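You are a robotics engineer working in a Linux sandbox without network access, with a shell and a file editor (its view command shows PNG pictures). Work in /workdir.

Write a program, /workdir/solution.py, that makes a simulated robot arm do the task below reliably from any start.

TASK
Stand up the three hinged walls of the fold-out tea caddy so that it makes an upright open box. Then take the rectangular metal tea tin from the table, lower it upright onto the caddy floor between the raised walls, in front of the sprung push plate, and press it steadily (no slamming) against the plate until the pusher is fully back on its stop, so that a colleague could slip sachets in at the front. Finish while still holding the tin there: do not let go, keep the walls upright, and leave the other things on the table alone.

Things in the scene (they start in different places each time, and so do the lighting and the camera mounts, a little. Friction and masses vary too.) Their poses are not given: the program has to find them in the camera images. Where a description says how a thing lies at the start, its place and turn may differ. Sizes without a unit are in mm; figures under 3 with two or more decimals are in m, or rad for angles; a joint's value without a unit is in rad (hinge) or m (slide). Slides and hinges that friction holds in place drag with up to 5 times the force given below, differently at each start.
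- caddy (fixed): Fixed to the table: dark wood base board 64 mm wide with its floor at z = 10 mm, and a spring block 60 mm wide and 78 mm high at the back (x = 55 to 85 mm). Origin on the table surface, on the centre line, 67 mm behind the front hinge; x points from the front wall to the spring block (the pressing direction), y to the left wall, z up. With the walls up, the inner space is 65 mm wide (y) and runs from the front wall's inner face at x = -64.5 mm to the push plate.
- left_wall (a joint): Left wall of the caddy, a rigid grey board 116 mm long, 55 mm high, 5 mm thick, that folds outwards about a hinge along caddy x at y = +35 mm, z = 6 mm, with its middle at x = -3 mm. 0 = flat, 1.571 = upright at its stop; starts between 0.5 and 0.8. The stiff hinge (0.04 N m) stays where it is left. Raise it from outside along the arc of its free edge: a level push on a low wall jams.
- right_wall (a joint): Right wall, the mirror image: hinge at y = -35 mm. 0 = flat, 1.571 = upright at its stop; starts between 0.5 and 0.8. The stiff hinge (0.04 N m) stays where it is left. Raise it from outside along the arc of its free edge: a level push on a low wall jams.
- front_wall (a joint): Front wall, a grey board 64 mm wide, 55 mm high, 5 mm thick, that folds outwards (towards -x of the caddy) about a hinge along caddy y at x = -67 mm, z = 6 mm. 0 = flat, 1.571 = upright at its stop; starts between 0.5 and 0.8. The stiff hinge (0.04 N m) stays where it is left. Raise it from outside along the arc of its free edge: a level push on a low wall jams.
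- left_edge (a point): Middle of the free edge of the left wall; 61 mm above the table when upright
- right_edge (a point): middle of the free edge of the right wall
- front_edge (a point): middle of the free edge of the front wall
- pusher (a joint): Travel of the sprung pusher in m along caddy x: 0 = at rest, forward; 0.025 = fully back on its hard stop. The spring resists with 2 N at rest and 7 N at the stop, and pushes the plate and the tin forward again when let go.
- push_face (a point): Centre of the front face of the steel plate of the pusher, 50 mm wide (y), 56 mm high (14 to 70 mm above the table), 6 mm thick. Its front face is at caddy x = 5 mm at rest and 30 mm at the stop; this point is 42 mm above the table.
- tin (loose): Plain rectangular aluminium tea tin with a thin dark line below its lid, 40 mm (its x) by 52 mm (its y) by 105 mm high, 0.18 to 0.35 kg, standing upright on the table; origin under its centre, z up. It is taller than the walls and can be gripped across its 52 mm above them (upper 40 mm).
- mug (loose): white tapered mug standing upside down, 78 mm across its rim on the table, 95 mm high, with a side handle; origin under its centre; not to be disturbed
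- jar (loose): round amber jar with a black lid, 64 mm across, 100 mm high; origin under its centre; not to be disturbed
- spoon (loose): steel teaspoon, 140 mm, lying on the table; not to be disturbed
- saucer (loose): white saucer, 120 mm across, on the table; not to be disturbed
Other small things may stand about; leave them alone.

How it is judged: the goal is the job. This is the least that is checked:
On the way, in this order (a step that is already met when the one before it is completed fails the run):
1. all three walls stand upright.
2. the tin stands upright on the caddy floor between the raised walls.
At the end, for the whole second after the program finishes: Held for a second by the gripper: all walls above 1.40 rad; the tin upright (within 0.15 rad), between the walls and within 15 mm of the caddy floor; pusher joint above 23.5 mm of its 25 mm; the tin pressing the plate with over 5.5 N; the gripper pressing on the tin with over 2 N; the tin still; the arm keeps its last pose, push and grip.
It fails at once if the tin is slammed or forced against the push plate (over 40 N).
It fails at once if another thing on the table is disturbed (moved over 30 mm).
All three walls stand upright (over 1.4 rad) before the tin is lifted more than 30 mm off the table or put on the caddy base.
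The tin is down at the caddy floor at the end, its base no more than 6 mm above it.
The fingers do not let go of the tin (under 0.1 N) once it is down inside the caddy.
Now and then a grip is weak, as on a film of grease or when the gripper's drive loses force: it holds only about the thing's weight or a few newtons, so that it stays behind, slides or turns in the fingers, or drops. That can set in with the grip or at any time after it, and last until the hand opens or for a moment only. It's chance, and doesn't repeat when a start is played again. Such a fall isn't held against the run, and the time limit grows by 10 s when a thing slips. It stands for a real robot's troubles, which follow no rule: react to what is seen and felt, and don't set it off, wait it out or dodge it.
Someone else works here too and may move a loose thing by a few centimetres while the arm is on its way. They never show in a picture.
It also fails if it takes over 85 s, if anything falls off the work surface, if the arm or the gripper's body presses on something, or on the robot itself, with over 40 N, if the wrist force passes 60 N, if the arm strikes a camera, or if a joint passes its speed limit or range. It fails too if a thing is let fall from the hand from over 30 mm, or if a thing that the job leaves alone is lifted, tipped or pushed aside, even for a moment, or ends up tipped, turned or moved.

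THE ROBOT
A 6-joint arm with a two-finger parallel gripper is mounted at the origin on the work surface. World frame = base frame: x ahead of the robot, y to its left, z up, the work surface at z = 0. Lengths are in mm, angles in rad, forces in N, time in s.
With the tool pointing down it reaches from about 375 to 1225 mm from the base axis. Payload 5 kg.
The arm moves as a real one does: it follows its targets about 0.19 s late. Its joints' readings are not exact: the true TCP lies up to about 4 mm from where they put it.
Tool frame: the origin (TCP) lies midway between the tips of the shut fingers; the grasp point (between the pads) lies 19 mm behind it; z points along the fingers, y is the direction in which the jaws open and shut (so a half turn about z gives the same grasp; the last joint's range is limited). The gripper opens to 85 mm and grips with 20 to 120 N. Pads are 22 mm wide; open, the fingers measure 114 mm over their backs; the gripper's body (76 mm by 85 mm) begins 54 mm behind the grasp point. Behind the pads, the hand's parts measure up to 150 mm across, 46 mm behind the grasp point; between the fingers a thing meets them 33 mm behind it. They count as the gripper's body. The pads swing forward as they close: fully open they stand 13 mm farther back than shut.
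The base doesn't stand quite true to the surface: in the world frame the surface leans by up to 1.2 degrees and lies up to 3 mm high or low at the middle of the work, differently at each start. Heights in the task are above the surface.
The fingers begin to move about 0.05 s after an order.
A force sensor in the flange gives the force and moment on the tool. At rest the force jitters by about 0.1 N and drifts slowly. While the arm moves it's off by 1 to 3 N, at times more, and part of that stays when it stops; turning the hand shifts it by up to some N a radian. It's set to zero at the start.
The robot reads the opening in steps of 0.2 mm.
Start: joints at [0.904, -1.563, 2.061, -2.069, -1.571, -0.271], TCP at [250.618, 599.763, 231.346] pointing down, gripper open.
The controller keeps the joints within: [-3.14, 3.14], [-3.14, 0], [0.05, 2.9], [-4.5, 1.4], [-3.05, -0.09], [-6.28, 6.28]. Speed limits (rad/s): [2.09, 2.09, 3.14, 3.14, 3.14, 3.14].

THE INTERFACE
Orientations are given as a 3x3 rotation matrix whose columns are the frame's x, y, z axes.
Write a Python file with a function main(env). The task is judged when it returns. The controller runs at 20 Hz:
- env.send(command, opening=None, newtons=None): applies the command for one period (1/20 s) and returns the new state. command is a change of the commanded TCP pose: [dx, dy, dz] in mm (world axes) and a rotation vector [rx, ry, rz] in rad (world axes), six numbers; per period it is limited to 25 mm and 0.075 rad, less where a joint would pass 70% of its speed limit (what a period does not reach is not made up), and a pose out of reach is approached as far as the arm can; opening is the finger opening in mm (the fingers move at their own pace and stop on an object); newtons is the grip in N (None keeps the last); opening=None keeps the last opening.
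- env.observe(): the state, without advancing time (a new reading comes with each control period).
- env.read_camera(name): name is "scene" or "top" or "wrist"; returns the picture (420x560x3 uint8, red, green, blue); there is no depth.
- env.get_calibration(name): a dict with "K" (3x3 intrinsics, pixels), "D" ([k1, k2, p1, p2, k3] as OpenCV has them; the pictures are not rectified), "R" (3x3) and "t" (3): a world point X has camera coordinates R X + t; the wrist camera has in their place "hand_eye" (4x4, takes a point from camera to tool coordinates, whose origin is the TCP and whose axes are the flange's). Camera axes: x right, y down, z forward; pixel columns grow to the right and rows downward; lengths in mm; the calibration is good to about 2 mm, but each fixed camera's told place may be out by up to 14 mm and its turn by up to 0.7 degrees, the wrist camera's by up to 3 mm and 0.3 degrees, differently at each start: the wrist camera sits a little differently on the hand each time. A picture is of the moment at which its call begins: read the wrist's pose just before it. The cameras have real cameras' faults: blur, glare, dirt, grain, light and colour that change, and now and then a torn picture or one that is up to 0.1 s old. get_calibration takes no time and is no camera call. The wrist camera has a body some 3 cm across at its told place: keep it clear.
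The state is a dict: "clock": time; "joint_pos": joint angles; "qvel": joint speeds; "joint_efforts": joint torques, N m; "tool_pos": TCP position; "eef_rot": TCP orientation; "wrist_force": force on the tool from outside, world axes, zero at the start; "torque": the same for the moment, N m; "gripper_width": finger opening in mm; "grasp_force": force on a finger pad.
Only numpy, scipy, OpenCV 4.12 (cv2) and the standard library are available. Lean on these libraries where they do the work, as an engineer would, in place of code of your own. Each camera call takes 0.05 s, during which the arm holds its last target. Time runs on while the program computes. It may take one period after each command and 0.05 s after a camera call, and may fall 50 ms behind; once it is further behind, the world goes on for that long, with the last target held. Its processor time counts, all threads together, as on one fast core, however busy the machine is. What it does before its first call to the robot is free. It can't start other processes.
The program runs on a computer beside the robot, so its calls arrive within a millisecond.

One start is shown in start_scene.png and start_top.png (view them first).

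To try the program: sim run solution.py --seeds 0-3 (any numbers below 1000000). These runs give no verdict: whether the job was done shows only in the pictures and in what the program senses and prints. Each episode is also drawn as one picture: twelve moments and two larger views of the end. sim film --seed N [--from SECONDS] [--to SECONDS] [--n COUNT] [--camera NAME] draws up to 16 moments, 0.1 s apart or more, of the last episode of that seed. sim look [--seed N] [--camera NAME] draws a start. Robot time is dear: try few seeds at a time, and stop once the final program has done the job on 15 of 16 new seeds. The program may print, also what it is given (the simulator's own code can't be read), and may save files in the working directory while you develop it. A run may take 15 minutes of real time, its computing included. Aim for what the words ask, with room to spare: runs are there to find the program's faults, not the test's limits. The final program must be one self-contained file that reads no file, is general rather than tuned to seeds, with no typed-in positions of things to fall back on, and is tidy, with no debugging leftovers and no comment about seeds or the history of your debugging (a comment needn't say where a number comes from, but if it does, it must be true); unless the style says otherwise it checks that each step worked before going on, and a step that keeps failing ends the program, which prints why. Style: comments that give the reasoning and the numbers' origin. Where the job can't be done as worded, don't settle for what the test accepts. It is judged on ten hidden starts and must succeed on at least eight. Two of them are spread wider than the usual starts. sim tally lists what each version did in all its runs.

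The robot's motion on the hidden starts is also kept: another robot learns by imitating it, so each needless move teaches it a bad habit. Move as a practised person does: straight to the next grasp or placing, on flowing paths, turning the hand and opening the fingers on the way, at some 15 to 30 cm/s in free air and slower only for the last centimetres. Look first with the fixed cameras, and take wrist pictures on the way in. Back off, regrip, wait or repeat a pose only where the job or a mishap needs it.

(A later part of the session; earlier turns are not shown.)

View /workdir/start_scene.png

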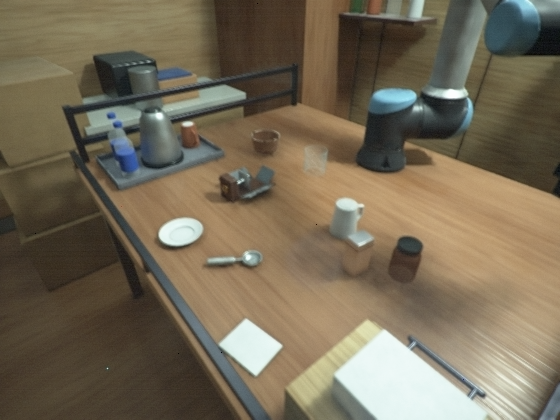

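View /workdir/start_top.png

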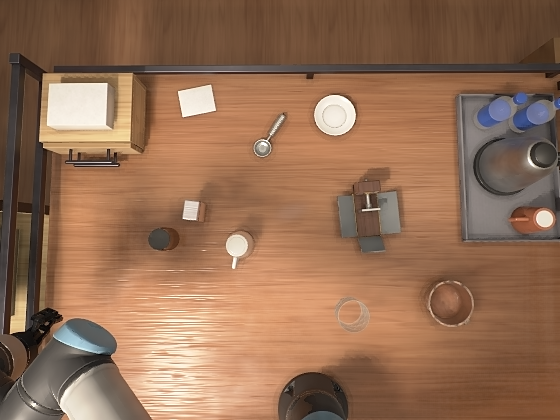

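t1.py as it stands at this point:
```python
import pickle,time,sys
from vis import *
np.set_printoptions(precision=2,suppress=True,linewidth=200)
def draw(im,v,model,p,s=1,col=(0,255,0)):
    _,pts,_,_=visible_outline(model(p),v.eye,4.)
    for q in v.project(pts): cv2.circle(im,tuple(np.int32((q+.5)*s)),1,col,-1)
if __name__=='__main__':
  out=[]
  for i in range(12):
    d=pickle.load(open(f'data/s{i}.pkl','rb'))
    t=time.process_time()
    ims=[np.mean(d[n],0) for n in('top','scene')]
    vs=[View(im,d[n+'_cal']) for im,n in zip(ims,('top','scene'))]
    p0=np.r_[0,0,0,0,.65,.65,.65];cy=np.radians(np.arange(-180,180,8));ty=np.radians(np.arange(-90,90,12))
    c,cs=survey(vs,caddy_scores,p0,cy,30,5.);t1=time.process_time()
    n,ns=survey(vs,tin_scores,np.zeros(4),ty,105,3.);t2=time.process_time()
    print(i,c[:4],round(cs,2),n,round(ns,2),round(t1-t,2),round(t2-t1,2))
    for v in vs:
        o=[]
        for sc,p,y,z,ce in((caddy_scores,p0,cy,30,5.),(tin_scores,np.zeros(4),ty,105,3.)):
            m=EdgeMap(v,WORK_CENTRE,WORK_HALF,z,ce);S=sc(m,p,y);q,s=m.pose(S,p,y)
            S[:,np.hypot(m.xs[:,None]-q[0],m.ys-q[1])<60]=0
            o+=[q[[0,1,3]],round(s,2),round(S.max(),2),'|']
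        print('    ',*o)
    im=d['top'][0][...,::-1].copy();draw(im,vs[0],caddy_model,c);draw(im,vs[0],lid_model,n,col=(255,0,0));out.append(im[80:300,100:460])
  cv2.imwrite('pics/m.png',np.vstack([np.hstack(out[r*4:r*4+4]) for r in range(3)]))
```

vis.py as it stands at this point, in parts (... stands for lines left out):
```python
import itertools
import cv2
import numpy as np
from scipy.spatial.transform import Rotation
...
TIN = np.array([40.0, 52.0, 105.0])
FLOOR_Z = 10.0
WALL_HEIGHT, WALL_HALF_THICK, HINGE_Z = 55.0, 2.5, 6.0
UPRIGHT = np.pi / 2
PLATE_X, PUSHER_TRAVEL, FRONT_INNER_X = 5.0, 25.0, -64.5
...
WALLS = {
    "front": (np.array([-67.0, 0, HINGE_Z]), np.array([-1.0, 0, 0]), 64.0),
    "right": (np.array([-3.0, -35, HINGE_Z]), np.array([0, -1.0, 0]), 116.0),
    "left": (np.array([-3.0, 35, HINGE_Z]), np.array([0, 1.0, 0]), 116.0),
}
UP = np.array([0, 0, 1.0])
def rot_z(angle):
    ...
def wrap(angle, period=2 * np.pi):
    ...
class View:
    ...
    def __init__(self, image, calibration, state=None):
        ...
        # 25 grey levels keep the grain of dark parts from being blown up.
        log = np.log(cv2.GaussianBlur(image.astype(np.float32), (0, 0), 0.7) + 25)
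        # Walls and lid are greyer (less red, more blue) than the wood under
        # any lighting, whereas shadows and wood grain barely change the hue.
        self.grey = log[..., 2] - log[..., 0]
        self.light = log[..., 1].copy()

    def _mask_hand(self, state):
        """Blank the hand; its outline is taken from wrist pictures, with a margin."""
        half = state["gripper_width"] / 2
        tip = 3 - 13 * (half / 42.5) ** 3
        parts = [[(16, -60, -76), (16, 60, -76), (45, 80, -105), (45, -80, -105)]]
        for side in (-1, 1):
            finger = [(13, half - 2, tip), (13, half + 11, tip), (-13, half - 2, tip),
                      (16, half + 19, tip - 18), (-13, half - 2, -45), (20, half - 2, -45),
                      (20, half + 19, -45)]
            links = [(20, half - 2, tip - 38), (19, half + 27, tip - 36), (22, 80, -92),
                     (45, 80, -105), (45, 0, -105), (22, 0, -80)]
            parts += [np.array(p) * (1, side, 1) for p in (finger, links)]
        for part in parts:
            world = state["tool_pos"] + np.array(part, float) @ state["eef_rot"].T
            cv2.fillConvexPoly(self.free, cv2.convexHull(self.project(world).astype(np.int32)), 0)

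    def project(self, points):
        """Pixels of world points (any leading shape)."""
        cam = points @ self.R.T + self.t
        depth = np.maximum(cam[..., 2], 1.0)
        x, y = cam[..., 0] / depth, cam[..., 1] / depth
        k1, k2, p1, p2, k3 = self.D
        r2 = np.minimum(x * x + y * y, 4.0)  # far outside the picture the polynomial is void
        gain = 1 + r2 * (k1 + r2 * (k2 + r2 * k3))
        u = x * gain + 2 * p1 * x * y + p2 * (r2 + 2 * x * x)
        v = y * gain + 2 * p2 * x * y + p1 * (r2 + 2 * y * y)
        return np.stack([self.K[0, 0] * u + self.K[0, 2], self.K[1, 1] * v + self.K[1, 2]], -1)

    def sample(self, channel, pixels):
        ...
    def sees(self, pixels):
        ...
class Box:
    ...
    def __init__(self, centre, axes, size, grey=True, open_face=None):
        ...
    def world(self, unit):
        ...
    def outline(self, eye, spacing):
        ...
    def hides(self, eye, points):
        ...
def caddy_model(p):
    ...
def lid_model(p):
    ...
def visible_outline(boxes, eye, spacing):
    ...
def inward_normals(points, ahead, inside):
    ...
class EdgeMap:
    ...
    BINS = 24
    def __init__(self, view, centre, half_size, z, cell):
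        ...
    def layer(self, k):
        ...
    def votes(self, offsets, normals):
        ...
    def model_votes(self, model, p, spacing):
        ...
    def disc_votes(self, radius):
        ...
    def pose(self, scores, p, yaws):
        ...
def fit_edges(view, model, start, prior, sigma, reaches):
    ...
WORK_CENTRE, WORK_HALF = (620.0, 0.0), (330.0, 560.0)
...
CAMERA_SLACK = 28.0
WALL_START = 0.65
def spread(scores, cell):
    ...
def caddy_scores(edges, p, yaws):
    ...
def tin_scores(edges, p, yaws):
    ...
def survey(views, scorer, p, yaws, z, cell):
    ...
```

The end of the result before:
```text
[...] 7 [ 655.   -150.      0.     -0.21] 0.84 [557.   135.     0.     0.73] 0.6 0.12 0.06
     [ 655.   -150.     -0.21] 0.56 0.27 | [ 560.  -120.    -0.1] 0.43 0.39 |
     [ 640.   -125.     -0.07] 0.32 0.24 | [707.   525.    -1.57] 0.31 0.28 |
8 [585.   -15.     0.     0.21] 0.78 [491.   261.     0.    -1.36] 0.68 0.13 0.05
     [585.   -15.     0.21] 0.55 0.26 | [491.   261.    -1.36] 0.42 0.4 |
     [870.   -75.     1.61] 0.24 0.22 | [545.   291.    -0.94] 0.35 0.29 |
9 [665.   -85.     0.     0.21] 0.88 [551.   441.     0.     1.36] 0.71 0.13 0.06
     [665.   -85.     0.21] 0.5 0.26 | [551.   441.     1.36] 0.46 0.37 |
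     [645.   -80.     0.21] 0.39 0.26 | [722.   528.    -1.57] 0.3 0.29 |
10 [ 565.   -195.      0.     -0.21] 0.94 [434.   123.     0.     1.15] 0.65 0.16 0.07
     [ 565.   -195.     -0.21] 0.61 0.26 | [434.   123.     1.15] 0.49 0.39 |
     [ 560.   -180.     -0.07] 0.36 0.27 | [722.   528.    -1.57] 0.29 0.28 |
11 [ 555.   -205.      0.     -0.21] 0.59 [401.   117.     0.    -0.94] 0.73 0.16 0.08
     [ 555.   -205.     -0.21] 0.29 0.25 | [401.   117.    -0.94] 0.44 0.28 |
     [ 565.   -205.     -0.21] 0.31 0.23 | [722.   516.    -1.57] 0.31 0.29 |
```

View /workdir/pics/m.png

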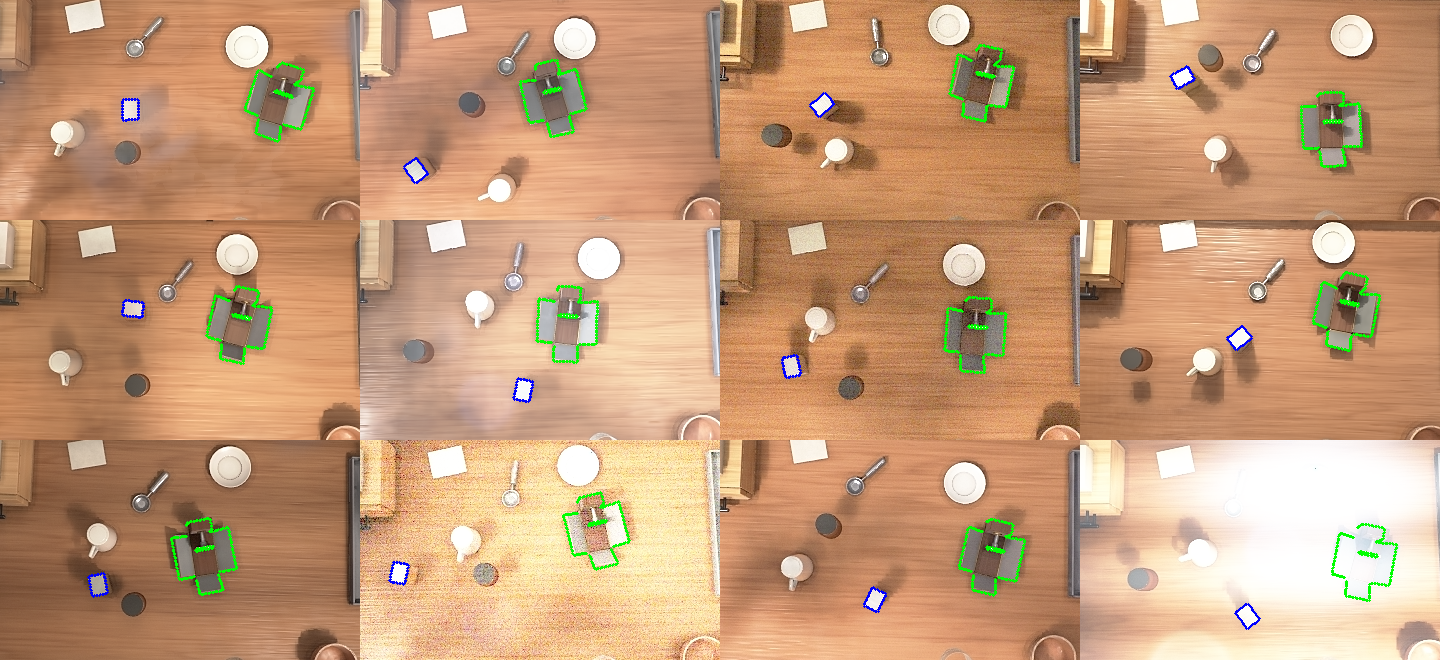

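```bash
cd /workdir; cat >> vis.py <<'E'


def measure_caddy(view, guess, radius):
    """The caddy in a wrist picture, looked for within `radius` of a guess, or None."""
    edges = EdgeMap(view, guess, (radius + 125,) * 2, guess[2] + 30, 3.0)
    yaws = guess[3] + np.radians(np.arange(-12, 13, 4))
    scores = caddy_scores(edges, guess, yaws)
    scores[:, np.hypot(edges.xs[:, None] - guess[0], edges.ys - guess[1]) > radius] = -1
    start, _ = edges.pose(scores, guess, yaws)
    sigma = np.array([30, 30, 6, 0.3, 0.2, 0.2, 0.2])
    p, found = fit_edges(view, caddy_model, start, start, sigma, (9, 5, 3, 2))
    return p, found

def measure_tin(view, guess, radius):
    edges = EdgeMap(view, guess, (radius + 36,) * 2, guess[2] + TIN[2], 2.0)
    yaws = np.radians(np.arange(-90, 90, 10))
    start, score = edges.pose(tin_scores(edges, guess, yaws), guess, yaws)
    p, found = fit_edges(view, lid_model, start, start, np.array([30, 30, 4, 0.3]), (6, 3, 2))
    return p, found, score
E
cat > t2.py <<'E'
from t1 import *
out=[];out2=[]
for i in [0,1,5,9,11]:
    d=pickle.load(open(f'data/fly{i}.pkl','rb'))
    vs=[View(np.mean(d[n],0),d[n+'_cal']) for n in('top','scene')]
    p0=np.r_[0,0,0,0,.65,.65,.65];cy=np.radians(np.arange(-180,180,8));ty=np.radians(np.arange(-90,90,12))
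    c,cs=survey(vs,caddy_scores,p0,cy,30,5.);n,ns=survey(vs,tin_scores,np.zeros(4),ty,105,3.)
    print(i,c,n)
    for j,(s,im) in enumerate(d['frames']):
        t=time.process_time();v=View(im,d['wrist_cal'],s)
        if 10<j<22:
            p,f=measure_caddy(v,c,40);print('  ',j,p,f,round(time.process_time()-t,3))
        if j in(5,6,7,8,9,10,23,26):
            q,f,sc=measure_tin(v,n,70);print('       tin',j,q,f,round(sc,2),round(time.process_time()-t,3))
        if j in(17,26):
            o=im[...,::-1].copy();o[cv2.morphologyEx(v.free,cv2.MORPH_GRADIENT,None)>0]=(0,0,255)
            o=cv2.resize(o,None,fx=2,fy=2)
            if j==17:
                draw(o,v,caddy_model,p,2);x=int(np.clip(v.project(p[:3])[0]*2-300,0,520));out.append(o[0:640,x:x+600])
            else: draw(o,v,lid_model,q,2);out2.append(cv2.resize(o,(600,450)))
out.append(out[0]*0);out2.append(out2[0]*0)
cv2.imwrite('pics/m.png',np.vstack([np.hstack(out[:3]),np.hstack(out[3:]),np.hstack(out2[:3])]))
E
python3 t2.py
```

View /workdir/pics/m.png

```text
0 [ 625.   -210.      0.     -0.35    0.65    0.65    0.65] [593.   189.     0.    -1.57]
       tin 5 [576.05 181.17  -0.03   0.07] [0.65] 0.24 0.016
       tin 6 [581.85 187.25   0.45  -1.5 ] [0.59] 0.32 0.016
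       tin 7 [583.2  177.07   0.88  -1.5 ] [0.57] 0.32 0.016
       tin 8 [590.37 183.15  -0.29   0.07] [0.4] 0.3 0.018
       tin 9 [590.72 184.13  -0.06   0.07] [0.38] 0.27 0.018
       tin 10 [590.91 185.27  -0.02   0.08] [0.25] 0.18 0.018
   11 [ 613.7  -213.33   -2.33   -0.31    0.62    0.81    0.69] [0.57 0.66 0.69 0.3  0.37] 0.027
   12 [ 613.94 -212.44   -2.53   -0.31    0.65    0.85    0.7 ] [0.51 0.71 0.75 0.35 0.47] 0.027
   13 [ 614.17 -211.7    -2.71   -0.3     0.63    0.83    0.71] [0.35 0.86 0.81 0.36 0.42] 0.03
   14 [ 615.05 -210.42   -3.34   -0.3     0.67    0.7     0.76] [0.19 0.86 0.79 0.56 0.38] 0.029
   15 [ 615.04 -210.36   -3.86   -0.3     0.66    0.7     0.76] [0.13 0.88 0.79 0.6  0.4 ] 0.03
   16 [ 615.07 -210.17   -3.55   -0.3     0.66    0.71    0.77] [0.13 0.87 0.79 0.58 0.39] 0.028
   17 [ 615.03 -210.27   -3.8    -0.3     0.66    0.71    0.76] [0.13 0.86 0.79 0.57 0.4 ] 0.027
   18 [ 614.96 -209.31   -4.07   -0.29    0.66    0.69    0.76] [0.18 0.87 0.79 0.59 0.43] 0.029
   19 [ 614.88 -210.86   -3.     -0.29    0.64    0.64    0.71] [0.18 0.83 0.84 0.51 0.55] 0.03
   20 [ 613.65 -212.45   -2.84   -0.3     0.64    0.81    0.66] [0.15 0.8  0.85 0.33 0.44] 0.032
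   21 [ 612.62 -212.51   -3.01   -0.3     0.6     0.75    0.66] [0.23 0.74 0.73 0.08 0.44] 0.026
       tin 23 [587.99 189.76   0.     0.07] [0.55] 0.21 0.017
       tin 26 [581.83 186.38  -0.06  -1.49] [0.61] 0.27 0.015
1 [625.    50.     0.     0.21   0.65   0.65   0.65] [428.   408.     0.    -0.94]
       tin 5 [442.07 379.67  -0.75  -1.03] [0.44] 0.47 0.02
       tin 6 [440.72 388.03   0.1   -0.98] [0.47] 0.4 0.019
       tin 7 [438.92 386.02  -0.02  -0.99] [0.45] 0.39 0.018
       tin 8 [439.66 385.72  -0.13  -0.99] [0.46] 0.37 0.019
       tin 9 [441.72 386.63  -0.62  -1.05] [0.6] 0.41 0.018
       tin 10 [429.69 315.09  -0.01   0.37] [0.3] 0.14 0.018
   11 [631.99  29.56  -1.82   0.25   0.76   0.63   0.67] [0.83 0.9  0.67 0.63 0.16] 0.026
   12 [631.48  32.27  -5.14   0.26   0.73   0.58   0.64] [0.85 0.87 0.81 0.34 0.38] 0.026
   13 [631.71  33.05  -4.57   0.26   0.73   0.63   0.59] [0.89 0.88 0.87 0.38 0.47] 0.026
   14 [631.53  34.14  -4.97   0.26   0.73   0.62   0.61] [0.67 0.88 0.88 0.3  0.41] 0.025
   15 [631.4   34.85  -5.27   0.26   0.82   0.6    0.59] [0.58 0.89 0.88 0.32 0.34] 0.025
   16 [631.57  34.34  -4.42   0.26   0.82   0.61   0.56] [0.61 0.88 0.88 0.32 0.32] 0.023
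   17 [631.71  33.75  -3.94   0.26   0.79   0.62   0.55] [0.54 0.88 0.88 0.33 0.42] 0.023
   18 [631.59  34.37  -4.53   0.26   0.82   0.61   0.58] [0.61 0.9  0.88 0.3  0.36] 0.024
   19 [631.61  34.15  -4.98   0.26   0.67   0.63   0.62] [0.49 0.9  0.87 0.39 0.42] 0.026
   20 [632.38  31.87  -2.77   0.26   0.69   0.66   0.56] [0.34 0.88 0.83 0.49 0.54] 0.026
   21 [632.21  32.11  -1.67   0.26   0.66   0.64   0.63] [0.46 0.88 0.8  0.51 0.46] 0.024
       tin 23 [399.75 442.16  -0.58   0.7 ] [0.42] 0.22 0.014
       tin 26 [449.82 459.46   0.3    0.72] [0.36] 0.22 0.014
5 [605.   -10.     0.    -0.07   0.65   0.65   0.65] [422.   111.     0.     1.36]
       tin 5 [520.22  52.27   0.08   0.05] [0.65] 0.18 0.016
       tin 6 [427.3   26.27   0.04   0.3 ] [0.46] 0.21 0.015
       tin 7 [411.47  26.49   0.06   0.33] [0.37] 0.18 0.015
       tin 8 [516.17  52.85  -0.31   0.09] [0.33] 0.23 0.015
       tin 9 [525.08  32.38  -1.14  -0.02] [0.39] 0.28 0.015
       tin 10 [343.08 162.92   0.16   0.75] [0.54] 0.19 0.015
   11 [610.08 -18.76  -1.48  -0.15   0.64   0.59   0.5 ] [0.7  0.88 0.76 0.18 0.25] 0.028
   12 [610.75 -19.78  -3.61  -0.14   0.63   0.64   0.51] [0.62 0.89 0.69 0.44 0.29] 0.03
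   13 [610.66 -18.83  -5.18  -0.14   0.63   0.63   0.48] [0.45 0.91 0.69 0.76 0.34] 0.026
   14 [611.11 -19.24  -5.7   -0.14   0.65   0.67   0.52] [0.26 0.92 0.68 0.8  0.36] 0.025
   15 [611.04 -19.05  -5.48  -0.14   0.64   0.67   0.52] [0.16 0.92 0.62 0.79 0.48] 0.026
   16 [611.01 -18.76  -6.17  -0.14   0.64   0.66   0.54] [0.17 0.93 0.63 0.79 0.43] 0.026
   17 [610.98 -18.42  -6.44  -0.14   0.64   0.66   0.54] [0.17 0.93 0.67 0.79 0.47] 0.024
   18 [610.95 -18.69  -5.72  -0.14   0.64   0.66   0.52] [0.14 0.94 0.63 0.83 0.45] 0.025
   19 [610.53 -18.29  -6.68  -0.14   0.65   0.61   0.52] [0.14 0.92 0.69 0.8  0.33] 0.025
   20 [610.39 -17.9   -5.44  -0.14   0.65   0.52   0.5 ] [0.05 0.9  0.63 0.79 0.4 ] 0.023
   21 [609.68 -17.66  -2.21  -0.14   0.65   0.63   0.39] [0.1  0.86 0.77 0.75 0.39] 0.025
       tin 23 [469.36 147.83   0.14  -0.03] [0.37] 0.18 0.015
       tin 26 [397.7   67.5    0.04  -0.62] [0.45] 0.18 0.016
9 [665.   -85.     0.     0.21   0.65   0.65   0.65] [551.   441.     0.     1.36]
       tin 5 [533.94 432.55   1.42   1.35] [0.62] 0.42 0.016
       tin 6 [521.44 378.79  -0.07  -1.67] [0.35] 0.15 0.017
       tin 7 [505.36 354.8   -0.05  -0.32] [0.25] 0.12 0.014
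       tin 8 [535.71 426.87   0.02   1.31] [0.45] 0.13 0.015
       tin 9 [536.15 425.33   0.47   1.2 ] [0.7] 0.3 0.016
       tin 10 [591.37 360.52   0.08  -0.02] [0.3] 0.15 0.018
   11 [653.41 -97.84  -0.6    0.15   0.77   0.67   0.62] [0.83 0.88 0.81 0.56 0.45] 0.024
   12 [653.17 -95.49  -0.26   0.16   0.79   0.67   0.7 ] [0.82 0.88 0.82 0.68 0.44] 0.023
   13 [653.53 -96.08  -1.76   0.15   0.76   0.77   0.69] [0.79 0.89 0.84 0.72 0.5 ] 0.025
   14 [654.18 -97.3   -4.     0.16   0.75   0.77   0.72] [0.8  0.68 0.83 0.36 0.5 ] 0.025
   15 [653.59 -96.6   -2.52   0.15   0.75   0.84   0.69] [0.74 0.76 0.84 0.36 0.5 ] 0.025
   16 [653.62 -96.42  -2.77   0.15   0.75   0.84   0.69] [0.74 0.79 0.84 0.35 0.49] 0.025
   17 [653.6  -96.35  -2.88   0.15   0.74   0.83   0.69] [0.74 0.81 0.84 0.35 0.48] 0.025
   18 [653.61 -96.33  -2.7    0.15   0.68   0.84   0.68] [0.7  0.78 0.84 0.37 0.5 ] 0.026
   19 [653.56 -95.64  -2.24   0.16   0.75   0.79   0.67] [0.77 0.84 0.84 0.4  0.46] 0.026
   20 [653.29 -95.54  -0.07   0.16   0.71   0.74   0.64] [0.7  0.84 0.83 0.54 0.34] 0.025
   21 [652.99 -95.93   0.67   0.16   0.71   0.73   0.61] [0.68 0.83 0.81 0.46 0.38] 0.026
       tin 23 [460.23 366.21   0.     0.73] [0.29] 0.24 0.014
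       tin 26 [461.44 439.2   -0.16   0.73] [0.29] 0.23 0.015
11 [ 555.   -205.      0.     -0.21    0.65    0.65    0.65] [401.   117.     0.    -0.94]
       tin 5 [312.73 199.78  -0.07   0.24] [0.46] 0.16 0.017
       tin 6 [325.62 139.88  -0.07   0.14] [0.42] 0.16 0.016
       tin 7 [500.96 131.35  -0.05  -0.  ] [0.29] 0.19 0.017
       tin 8 [468.9   84.86  -0.01  -0.06] [0.4] 0.17 0.019
       tin 9 [312.66 181.01  -0.1    0.89] [0.4] 0.17 0.019
       tin 10 [330.2  156.68   0.09   0.78] [0.53] 0.19 0.018
   11 [ 563.14 -218.88   -4.15   -0.31    0.65    0.69    0.51] [0.03 0.39 0.64 0.3  0.46] 0.027
   12 [ 563.4  -221.52   -7.64   -0.29    0.65    0.7     0.5 ] [0.   0.72 0.69 0.33 0.45] 0.028
   13 [ 564.65 -216.01   -1.41   -0.29    0.65    0.63    0.61] [0.   0.67 0.56 0.46 0.51] 0.029
   14 [ 565.69 -215.51   -1.54   -0.3     0.66    0.65    0.63] [0.06 0.54 0.88 0.62 0.3 ] 0.033
   15 [ 565.36 -216.33   -2.82   -0.3     0.65    0.67    0.62] [0.02 0.54 0.86 0.67 0.29] 0.031
   16 [ 565.35 -216.33   -2.76   -0.3     0.65    0.66    0.62] [0.02 0.54 0.86 0.65 0.3 ] 0.028
   17 [ 565.37 -216.26   -2.79   -0.3     0.65    0.67    0.62] [0.02 0.54 0.86 0.67 0.31] 0.031
   18 [ 565.47 -215.91   -2.42   -0.3     0.65    0.66    0.63] [0.01 0.54 0.87 0.63 0.27] 0.027
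   19 [ 565.2  -216.59   -3.1    -0.3     0.7     0.66    0.58] [0.13 0.52 0.85 0.56 0.25] 0.032
   20 [ 563.26 -217.29   -3.41   -0.28    0.65    0.67    0.52] [0.   0.66 0.57 0.44 0.64] 0.031
   21 [ 563.26 -215.27   -1.13   -0.29    0.64    0.7     0.5 ] [0.05 0.66 0.57 0.26 0.57] 0.029
       tin 23 [485.74  85.57   0.11   1.06] [0.53] 0.17 0.017
       tin 26 [474.6   65.13  -0.09  -0.05] [0.53] 0.2 0.018
```

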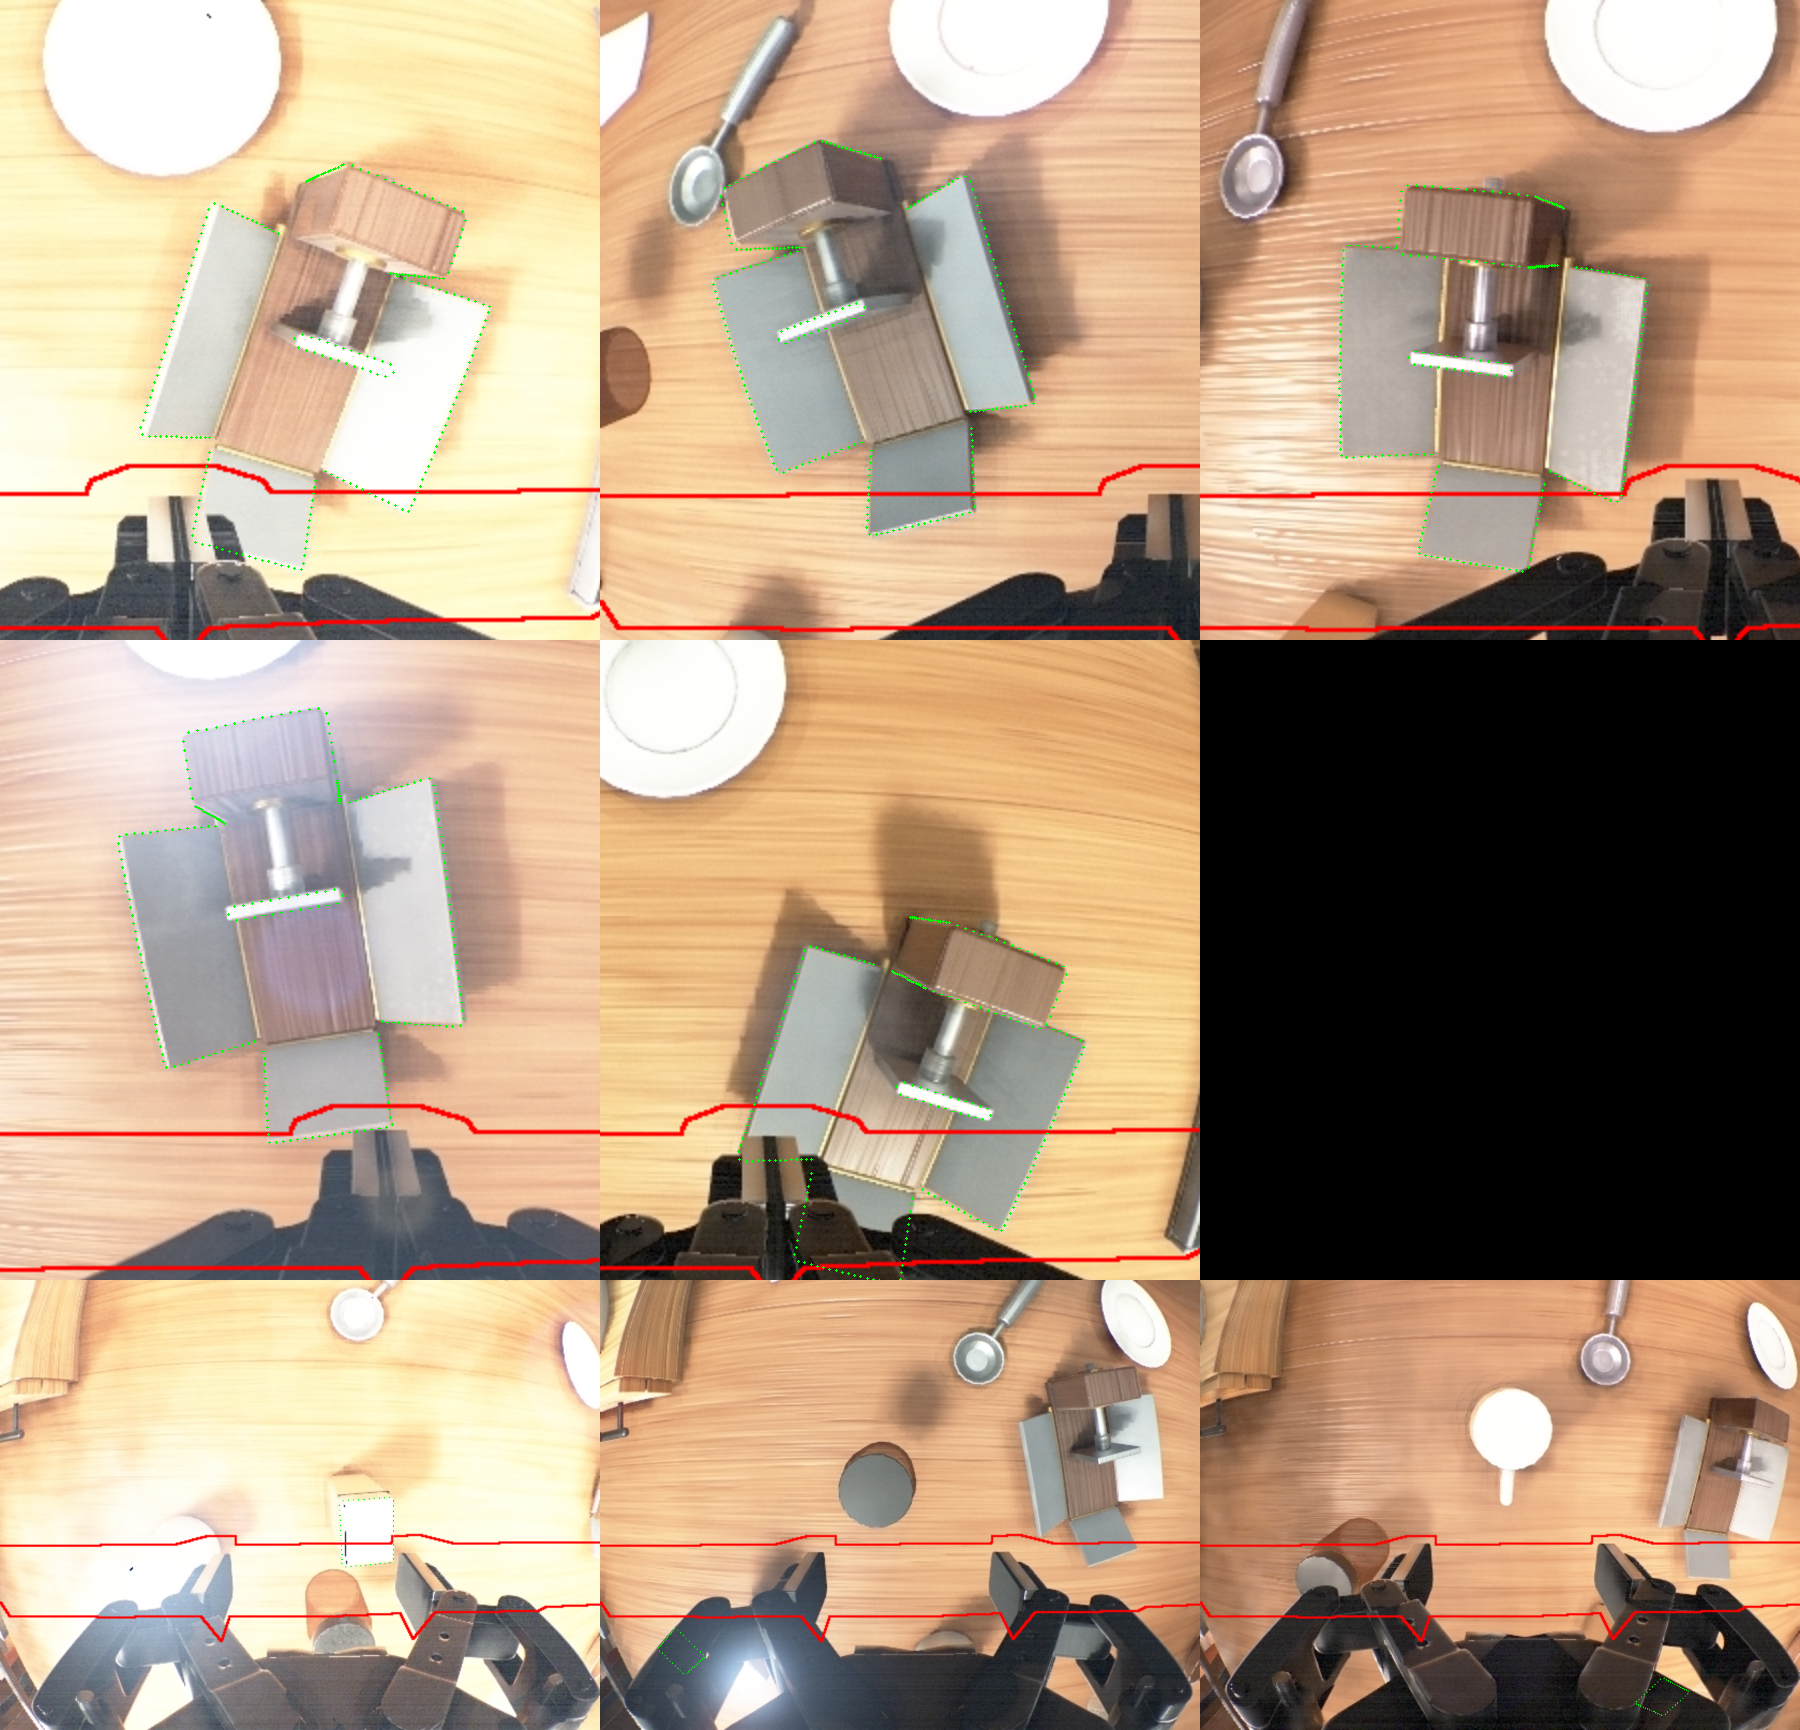

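```bash
cd /workdir; python3 - <<'E'
s=open('vis.py').read()
a=s.index('    def _mask_hand'); b=s.index('    def project')
s=s[:a]+'''    def _mask_hand(self, state):
        """Blank the hand. Its outline, in pixels from the pads' near corners, was
        read off wrist pictures and widened by 8 px for the camera's mounting."""
        rows, columns = self.free.shape
        half = state["gripper_width"] / 2
        corners = np.array([(11, -half, 0), (11, 0, 0), (11, half, 0)])
        left, (middle, _), right = self.project(state["tool_pos"] + corners @ state["eef_rot"].T)
        for side, (u, v) in ((-1, left), (1, right)):
            outline = [(u - side * 8, v - 8), (u + side * 26, v - 8), (u + side * 42, v + 5),
                       (u + side * 48, v + 30), (u + side * 90, v + 34),
                       (middle + side * columns / 2, v + 115), (middle + side * columns, rows),
                       (middle, rows), (middle, v + 88), ((middle + u) / 2, v + 88),
                       (u - side * 12, v + 50)]
            cv2.fillPoly(self.free, [np.array(outline, np.int32)], 0)

'''+s[b:]
s=s[:s.index('def measure_caddy')]
open('vis.py','w').write(s)
E
cat > mot.py <<'E'
def measure_caddy(view, guess, radius):
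    """The caddy in a wrist picture, looked for within `radius` of a guess, or None."""
    edges = EdgeMap(view, guess, (radius + 125,) * 2, guess[2] + 30, 3.0)
    yaws = guess[3] + np.radians(np.arange(-12, 13, 4))
    scores = caddy_scores(edges, guess, yaws)
    scores[:, np.hypot(edges.xs[:, None] - guess[0], edges.ys - guess[1]) > radius] = -1
    start, _ = edges.pose(scores, guess, yaws)
    sigma = np.array([30, 30, 6, 0.3, 0.2, 0.2, 0.2])
    p, found = fit_edges(view, caddy_model, start, start, sigma, (9, 5, 3, 2))
    print('caddy',p,found)
    return p if found[:3].mean() > 0.5 else None


def measure_tin(view, guess, radius):
    edges = EdgeMap(view, guess, (radius + 36,) * 2, guess[2] + TIN[2], 2.0)
    yaws = np.radians(np.arange(-90, 90, 10))
    start, score = edges.pose(tin_scores(edges, guess, yaws), guess, yaws)
    p, found = fit_edges(view, lid_model, start, start, np.array([30, 30, 4, 0.3]), (6, 3, 2))
    p[3] = guess[3] + wrap(p[3] - guess[3], np.pi)
    print('tin',p,found,score)
    return p if score > 0.27 and found[0] > 0.45 else None


# ---------------------------------------------------------------- motion

PERIOD = 0.05
FAST, NEAR = 250.0, 130.0
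ACCELERATION = 800.0
TURN_RATE = 1.1
HAND_DOWN = np.diag([1.0, -1.0, -1.0])


class Failure(Exception):
    """A step that did not work; the message says why."""


class Path:
    """A timed path through waypoints (point, speed on the way there, corner radius)."""

    def __init__(self, start, start_speed, waypoints, end_speed, turn, turn_by):
        points, caps, marks = [start], [waypoints[0][1]], []
        corners = [start] + [np.asarray(w[0], float) for w in waypoints]
        for k, (_, speed, radius) in enumerate(waypoints, 1):
            here = corners[k]
            if k == len(waypoints):
                piece = [here]
            else:
                ends = []
                for other, share in ((points[-1], 1.0), (corners[k + 1], 0.6)):
                    gap = np.linalg.norm(other - here) + 1e-9
                    ends.append(here + (other - here) * min(radius / gap, share))
                u = np.linspace(0, 1, 13)[:, None]
                piece = list((1 - u) ** 2 * ends[0] + 2 * u * (1 - u) * here + u ** 2 * ends[1])
            points += piece
            caps += [speed] * len(piece)
            marks.append(len(points) - 1)
        points = np.array(points)
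        lengths = np.r_[0, np.cumsum(np.linalg.norm(np.diff(points, axis=0), axis=1) + 1e-6)]
        along = np.linspace(0, lengths[-1], int(lengths[-1] / 1.5) + 3)
        ds = along[1]
        self.points = np.column_stack([np.interp(along, lengths, c) for c in points.T])
        u = np.minimum(along / lengths[marks[turn_by]], 1)
        self.turns = turn * u * u * (3 - 2 * u)
        bend = np.linalg.norm(np.gradient(np.gradient(self.points, ds, axis=0), ds, axis=0), axis=1)
        speed = np.minimum.reduce([
            np.array(caps, float)[np.minimum(np.searchsorted(lengths, along), len(caps) - 1)],
            np.sqrt(1.5 * ACCELERATION / (bend + 1e-9)),
            TURN_RATE / (np.abs(np.gradient(self.turns, ds)) + 1e-9)])
        speed[0], speed[-1] = min(speed[0], start_speed), min(speed[-1], end_speed)
        for order in (range(1, len(speed)), range(len(speed) - 2, -1, -1)):
            for i in order:
                speed[i] = min(speed[i], np.sqrt(speed[i - order.step] ** 2 + 2 * ACCELERATION * ds))
        self.times = np.r_[0, np.cumsum(2 * ds / (speed[1:] + speed[:-1]))]

    def at(self, t):
        """x, y, z and the turn made by time t."""
        return np.array([np.interp(t, self.times, c) for c in (*self.points.T, self.turns)])


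class Arm:
    """Keeps the commanded pose (hand pointing down) and moves it along paths."""

    def __init__(self, env):
        self.env = env
        self.wrist = env.get_calibration("wrist")
        self.state = env.observe()
        self.target = np.array(self.state["tool_pos"], float)
        self.rotation = np.array(self.state["eef_rot"], float)
        self.yaw = np.arctan2(self.rotation[1, 0], self.rotation[0, 0])
        self.speed = 0.0
        self.opening = self.newtons = None
        self.forces = [self.state["wrist_force"]]

    @property
    def position(self):
        return self.state["tool_pos"]

    def force(self, readings=1):
        return np.mean(self.forces[-readings:], axis=0)

    def step(self, target=None, yaw=None):
        """One control period towards a pose, within the controller's limits (25 mm, 0.075 rad)."""
        move = np.zeros(3) if target is None else target - self.target
        move *= min(1, 24.9 / (np.linalg.norm(move) + 1e-9))
        if yaw is not None:
            self.yaw += np.clip(yaw - self.yaw, -0.074, 0.074)
        rotation = rot_z(self.yaw) @ HAND_DOWN
        turn = Rotation.from_matrix(rotation @ self.rotation.T).as_rotvec()
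        self.state = self.env.send(np.r_[move, turn], self.opening, self.newtons)
        self.target, self.rotation = self.target + move, rotation
        self.speed = np.linalg.norm(move) / PERIOD
        self.forces.append(self.state["wrist_force"])

    def hold(self, seconds):
        for _ in range(round(seconds / PERIOD)):
            self.step()

    def look(self):
        state = self.env.observe()
        return View(self.env.read_camera("wrist"), self.wrist, state)

    def follow(self, waypoints, yaw=None, turn_by=0, end_speed=0.0, stop=None, watch=None):
        """Run a path; False if `stop()` cut it short."""
        start_yaw = self.yaw
        path = Path(self.target, self.speed, waypoints, end_speed,
                    0.0 if yaw is None else yaw - start_yaw, turn_by)
        t, clock = 0.0, self.env.observe()["clock"] - PERIOD
        wanted, shift, rate = np.zeros((3, 4))
        while t < path.times[-1]:
            now = self.env.observe()["clock"]
            # A picture costs a period, which is made up; a longer stall is not.
            t, clock = t + np.clip(now - clock, PERIOD, 2 * PERIOD), now
            rate += 0.5 * (np.clip((wanted - shift) * 0.3, -SHIFT_STEP, SHIFT_STEP) - rate)
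            shift += rate
            pose = path.at(t) + shift
            self.step(pose[:3], start_yaw + pose[3])
            if stop and stop():
                return False
            news = watch() if watch else None
            if news is not None:
                wanted = news
        self.speed = end_speed
        return True

    def creep(self, direction, speed, limit, stop):
        start = self.target
        while (self.target - start) @ direction < limit:
            self.step(self.target + direction * speed * PERIOD)
            if stop():
                return True
        return False


SHIFT_STEP = np.array([6, 6, 3, 0.03])


def place(pose, point):
    return pose[:3] + rot_z(pose[3]) @ np.asarray(point, float)


def tip_on_wall(name, angle, depth, gap=0.0):
    hinge, out, _ = WALLS[name]
    reach = WALL_HEIGHT * np.cos(angle) + WALL_HALF_THICK * np.sin(angle)
    height = WALL_HEIGHT * np.sin(angle) - WALL_HALF_THICK * np.cos(angle)
    base = hinge if name == "front" else np.r_[-42, hinge[1:]]
    return base + out * (reach + (11 if name == "front" else 7.5) + gap) + UP * (height - depth)


def main(env):
    np.set_printoptions(precision=2,suppress=True,linewidth=200)
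    arm = Arm(env)
    views = [View(np.mean([env.read_camera(n) for _ in range(2)], 0), env.get_calibration(n)) for n in ("top", "scene")]
    caddy, _ = survey(views, caddy_scores, np.r_[0,0,0,0,.65,.65,.65], np.radians(np.arange(-180,180,8)), 30, 5.)
    tin, _ = survey(views, tin_scores, np.zeros(4), np.radians(np.arange(-90,90,12)), 105, 3.)
    print(caddy,tin)
    arm.opening=0; arm.newtons=60
    gate=(-130,0,85)
    c0=caddy.copy(); seen=[]; n=[0]
    def watch():
        n[0]+=1
        if n[0]%3==0 and np.linalg.norm(arm.position-place(c0,gate))<200:
            p=measure_caddy(arm.look(),c0,50)
            if p is not None:
                seen.append(p); c=np.median(seen[-3:],0)
                return np.r_[place(c,gate)-place(c0,gate),c[3]-c0[3]]
    arm.follow([(place(c0,(-130,0,165)),FAST,70),(place(c0,gate),100,0)],c0[3],0,40,watch=watch)
    caddy=np.median(seen[-3:],0);print(caddy)
    for k,name in enumerate(WALLS):
        a0=caddy[4+k]
        e=tip_on_wall(name,a0,13,9)
        lead={'front':[],'right':[((-92,-4,50),NEAR,10),((-90,e[1]-4,e[2]+5),FAST,30)],'left':[((-42,-52,82),NEAR,20),((-42,e[1]+3,82),FAST,35)]}[name]
        arc=[(tip_on_wall(name,a,np.interp(a,[a0,1.2],[13,8])),70,5) for a in np.linspace(a0,1.47,7)]
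        arm.follow([(place(caddy,p),v,r) for p,v,r in lead+[(e,NEAR,6)]+arc],caddy[3],0,15)
        d=-rot_z(caddy[3])@WALLS[name][1]
        env.mark(name)
        f0=arm.force(3)
        ok=arm.creep(d,15,14,lambda:-(arm.force()-f0)@d>7)
        print(name,ok,rot_z(-caddy[3])@(arm.position-caddy[:3]),tip_on_wall(name,UPRIGHT,8))
    tin[3]=caddy[3]+wrap(tin[3]-caddy[3],np.pi);tin[2]=caddy[2]
    t0=tin.copy();seen=[]
    def watch():
        n[0]+=1
        if arm.position[2]>90: arm.opening=85
        if n[0]%3==0:
            v=arm.look()
            if np.linalg.norm(arm.position[:2]-t0[:2])<130:
                p=measure_tin(v,t0,70)
                if p is not None:
                    seen.append(p);return np.median(seen[-3:],0)-t0
    env.mark('totin')
    arm.follow([(place(caddy,(-42,58,160)),FAST,50),(place(t0,(-10,0,190)),FAST,60),(place(t0,(0,0,120)),90,0)],t0[3],1,40,watch=watch)
    tin=np.median(seen[-3:],0);print(tin)
    arm.opening=75
    arm.follow([(place(tin,(0,0,108)),90,8),(place(tin,(0,0,65)),90,0)],tin[3])
    arm.hold(.1);env.mark('close');arm.opening=0;arm.newtons=90;arm.hold(.7);arm.look()
    env.mark('lift')
    def watch():
        n[0]+=1
        if n[0]%4==0: arm.look()
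    arm.follow([(place(tin,(0,0,195)),FAST,70),(place(caddy,(-28,0,195)),FAST,50),(place(caddy,(-28,0,84)),NEAR,0)],caddy[3],1,15,watch=watch)
    env.mark('down');f0=arm.force(3)
    print(arm.creep(-UP,15,22,lambda:(arm.force()-f0)[2]>5),arm.position[2]-caddy[2])
    arm.step(arm.position+UP*.7);env.mark('push')
    d=rot_z(caddy[3])[:,0]
    print(arm.creep(d,20,50,lambda:-(arm.force()-f0)@d>13),rot_z(-caddy[3])@(arm.position-caddy[:3]))
    env.mark('end')
    arm.step(arm.position+d*.5)
    arm.hold(1);arm.look()
E
cat > dev.py <<'E'
import pickle,zlib,traceback,numpy as np
class Rec:
    def __init__(s,env): s.e=env;s.d={'log':[],'frames':[],'marks':[],'cal':{n:env.get_calibration(n) for n in('top','scene','wrist')}};s.p=env.observe()['tool_pos'].copy()
    def observe(s): return s.e.observe()
    def get_calibration(s,n): return s.e.get_calibration(n)
    def read_camera(s,n):
        st=s.e.observe();im=s.e.read_camera(n);s.d['frames'].append((n,st,im));return im
    def send(s,c,opening=None,newtons=None):
        st=s.e.send(c,opening,newtons);s.p=s.p+c[:3];s.d['log'].append((st,s.p));return st
    def mark(s,m): s.d['marks'].append((s.e.observe()['clock'],m))
g={'__name__':'sol'}
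exec(compile(open('/workdir/solution.py').read(),'solution.py','exec'),g)
def main(env):
    r=Rec(env)
    np.set_printoptions(precision=2,suppress=True,linewidth=200)
    try: g['main'](r)
    except Exception: print(traceback.format_exc())
    k=zlib.crc32(r.d['cal']['top']['t'].tobytes());print('id',k)
    pickle.dump(r.d,open(f'/workdir/data/run_{k}.pkl','wb'))
E
cat > show.py <<'E'
import pickle,sys,numpy as np
np.set_printoptions(precision=1,suppress=True,linewidth=200,floatmode='fixed')
d=pickle.load(open(f'data/run_{sys.argv[1]}.pkl','rb'));a,b=map(float,sys.argv[2:4]);M=d['marks'];print([(round(t,2),m) for t,m in M])
for s,p in d['log'][::int(sys.argv[4]) if len(sys.argv)>4 else 1]:
    if a<=s['clock']<=b:
        R=s['eef_rot']*[1,-1,-1]
        print(f"{s['clock']:.2f}",R.T@s['tool_pos'],R.T@(p-s['tool_pos']),'F',R.T@s['wrist_force'],'M',R.T@s['torque']*10,f"{s['gripper_width']:.1f} {s['grasp_force']:.1f}")
E
cat vis.py mot.py > solution.py; sim run dev.py --seeds 1
```

```text
seed 1: stopped at 7.06 s: the force at the wrist passed 60 N (7.06 s, 0.18 s of it while the program computed)
  peaks (forces smoothed over 0.04 s; joint_speed as a share of its limit): {'wrist_N': 60.18, 'joint_speed': 0.3}
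  printed:
    [625.    50.     0.     0.21   0.65   0.65   0.65] [428.   408.     0.    -0.94]
    caddy [630.29  22.96   0.26   0.24   0.78   0.68   0.46] [0.83 0.55 0.61 0.23 0.14]
    caddy [630.68  30.08  -1.04   0.25   0.77   0.6    0.48] [0.82 0.86 0.81 0.48 0.2 ]
    caddy [631.13  29.17  -1.02   0.25   0.78   0.6    0.36] [0.71 0.8  0.69 0.64 0.  ]
    caddy [630.81  30.85  -1.75   0.26   0.77   0.6    0.69] [0.77 0.85 0.71 0.71 0.  ]
    caddy [630.74  32.15  -1.8    0.26   0.76   0.7    0.63] [0.85 0.91 0.82 0.63 0.  ]
    caddy [630.7   32.58  -2.08   0.26   0.76   0.67   0.64] [0.86 0.89 0.86 0.   0.  ]
    [630.74  32.15  -1.8    0.26   0.76   0.67   0.64]
    front True [-76.49   0.02  52.32] [-80.5   0.   53. ]
seed 1 drawn, picture: /workdir/pics/film_19_1.png
1 run
```

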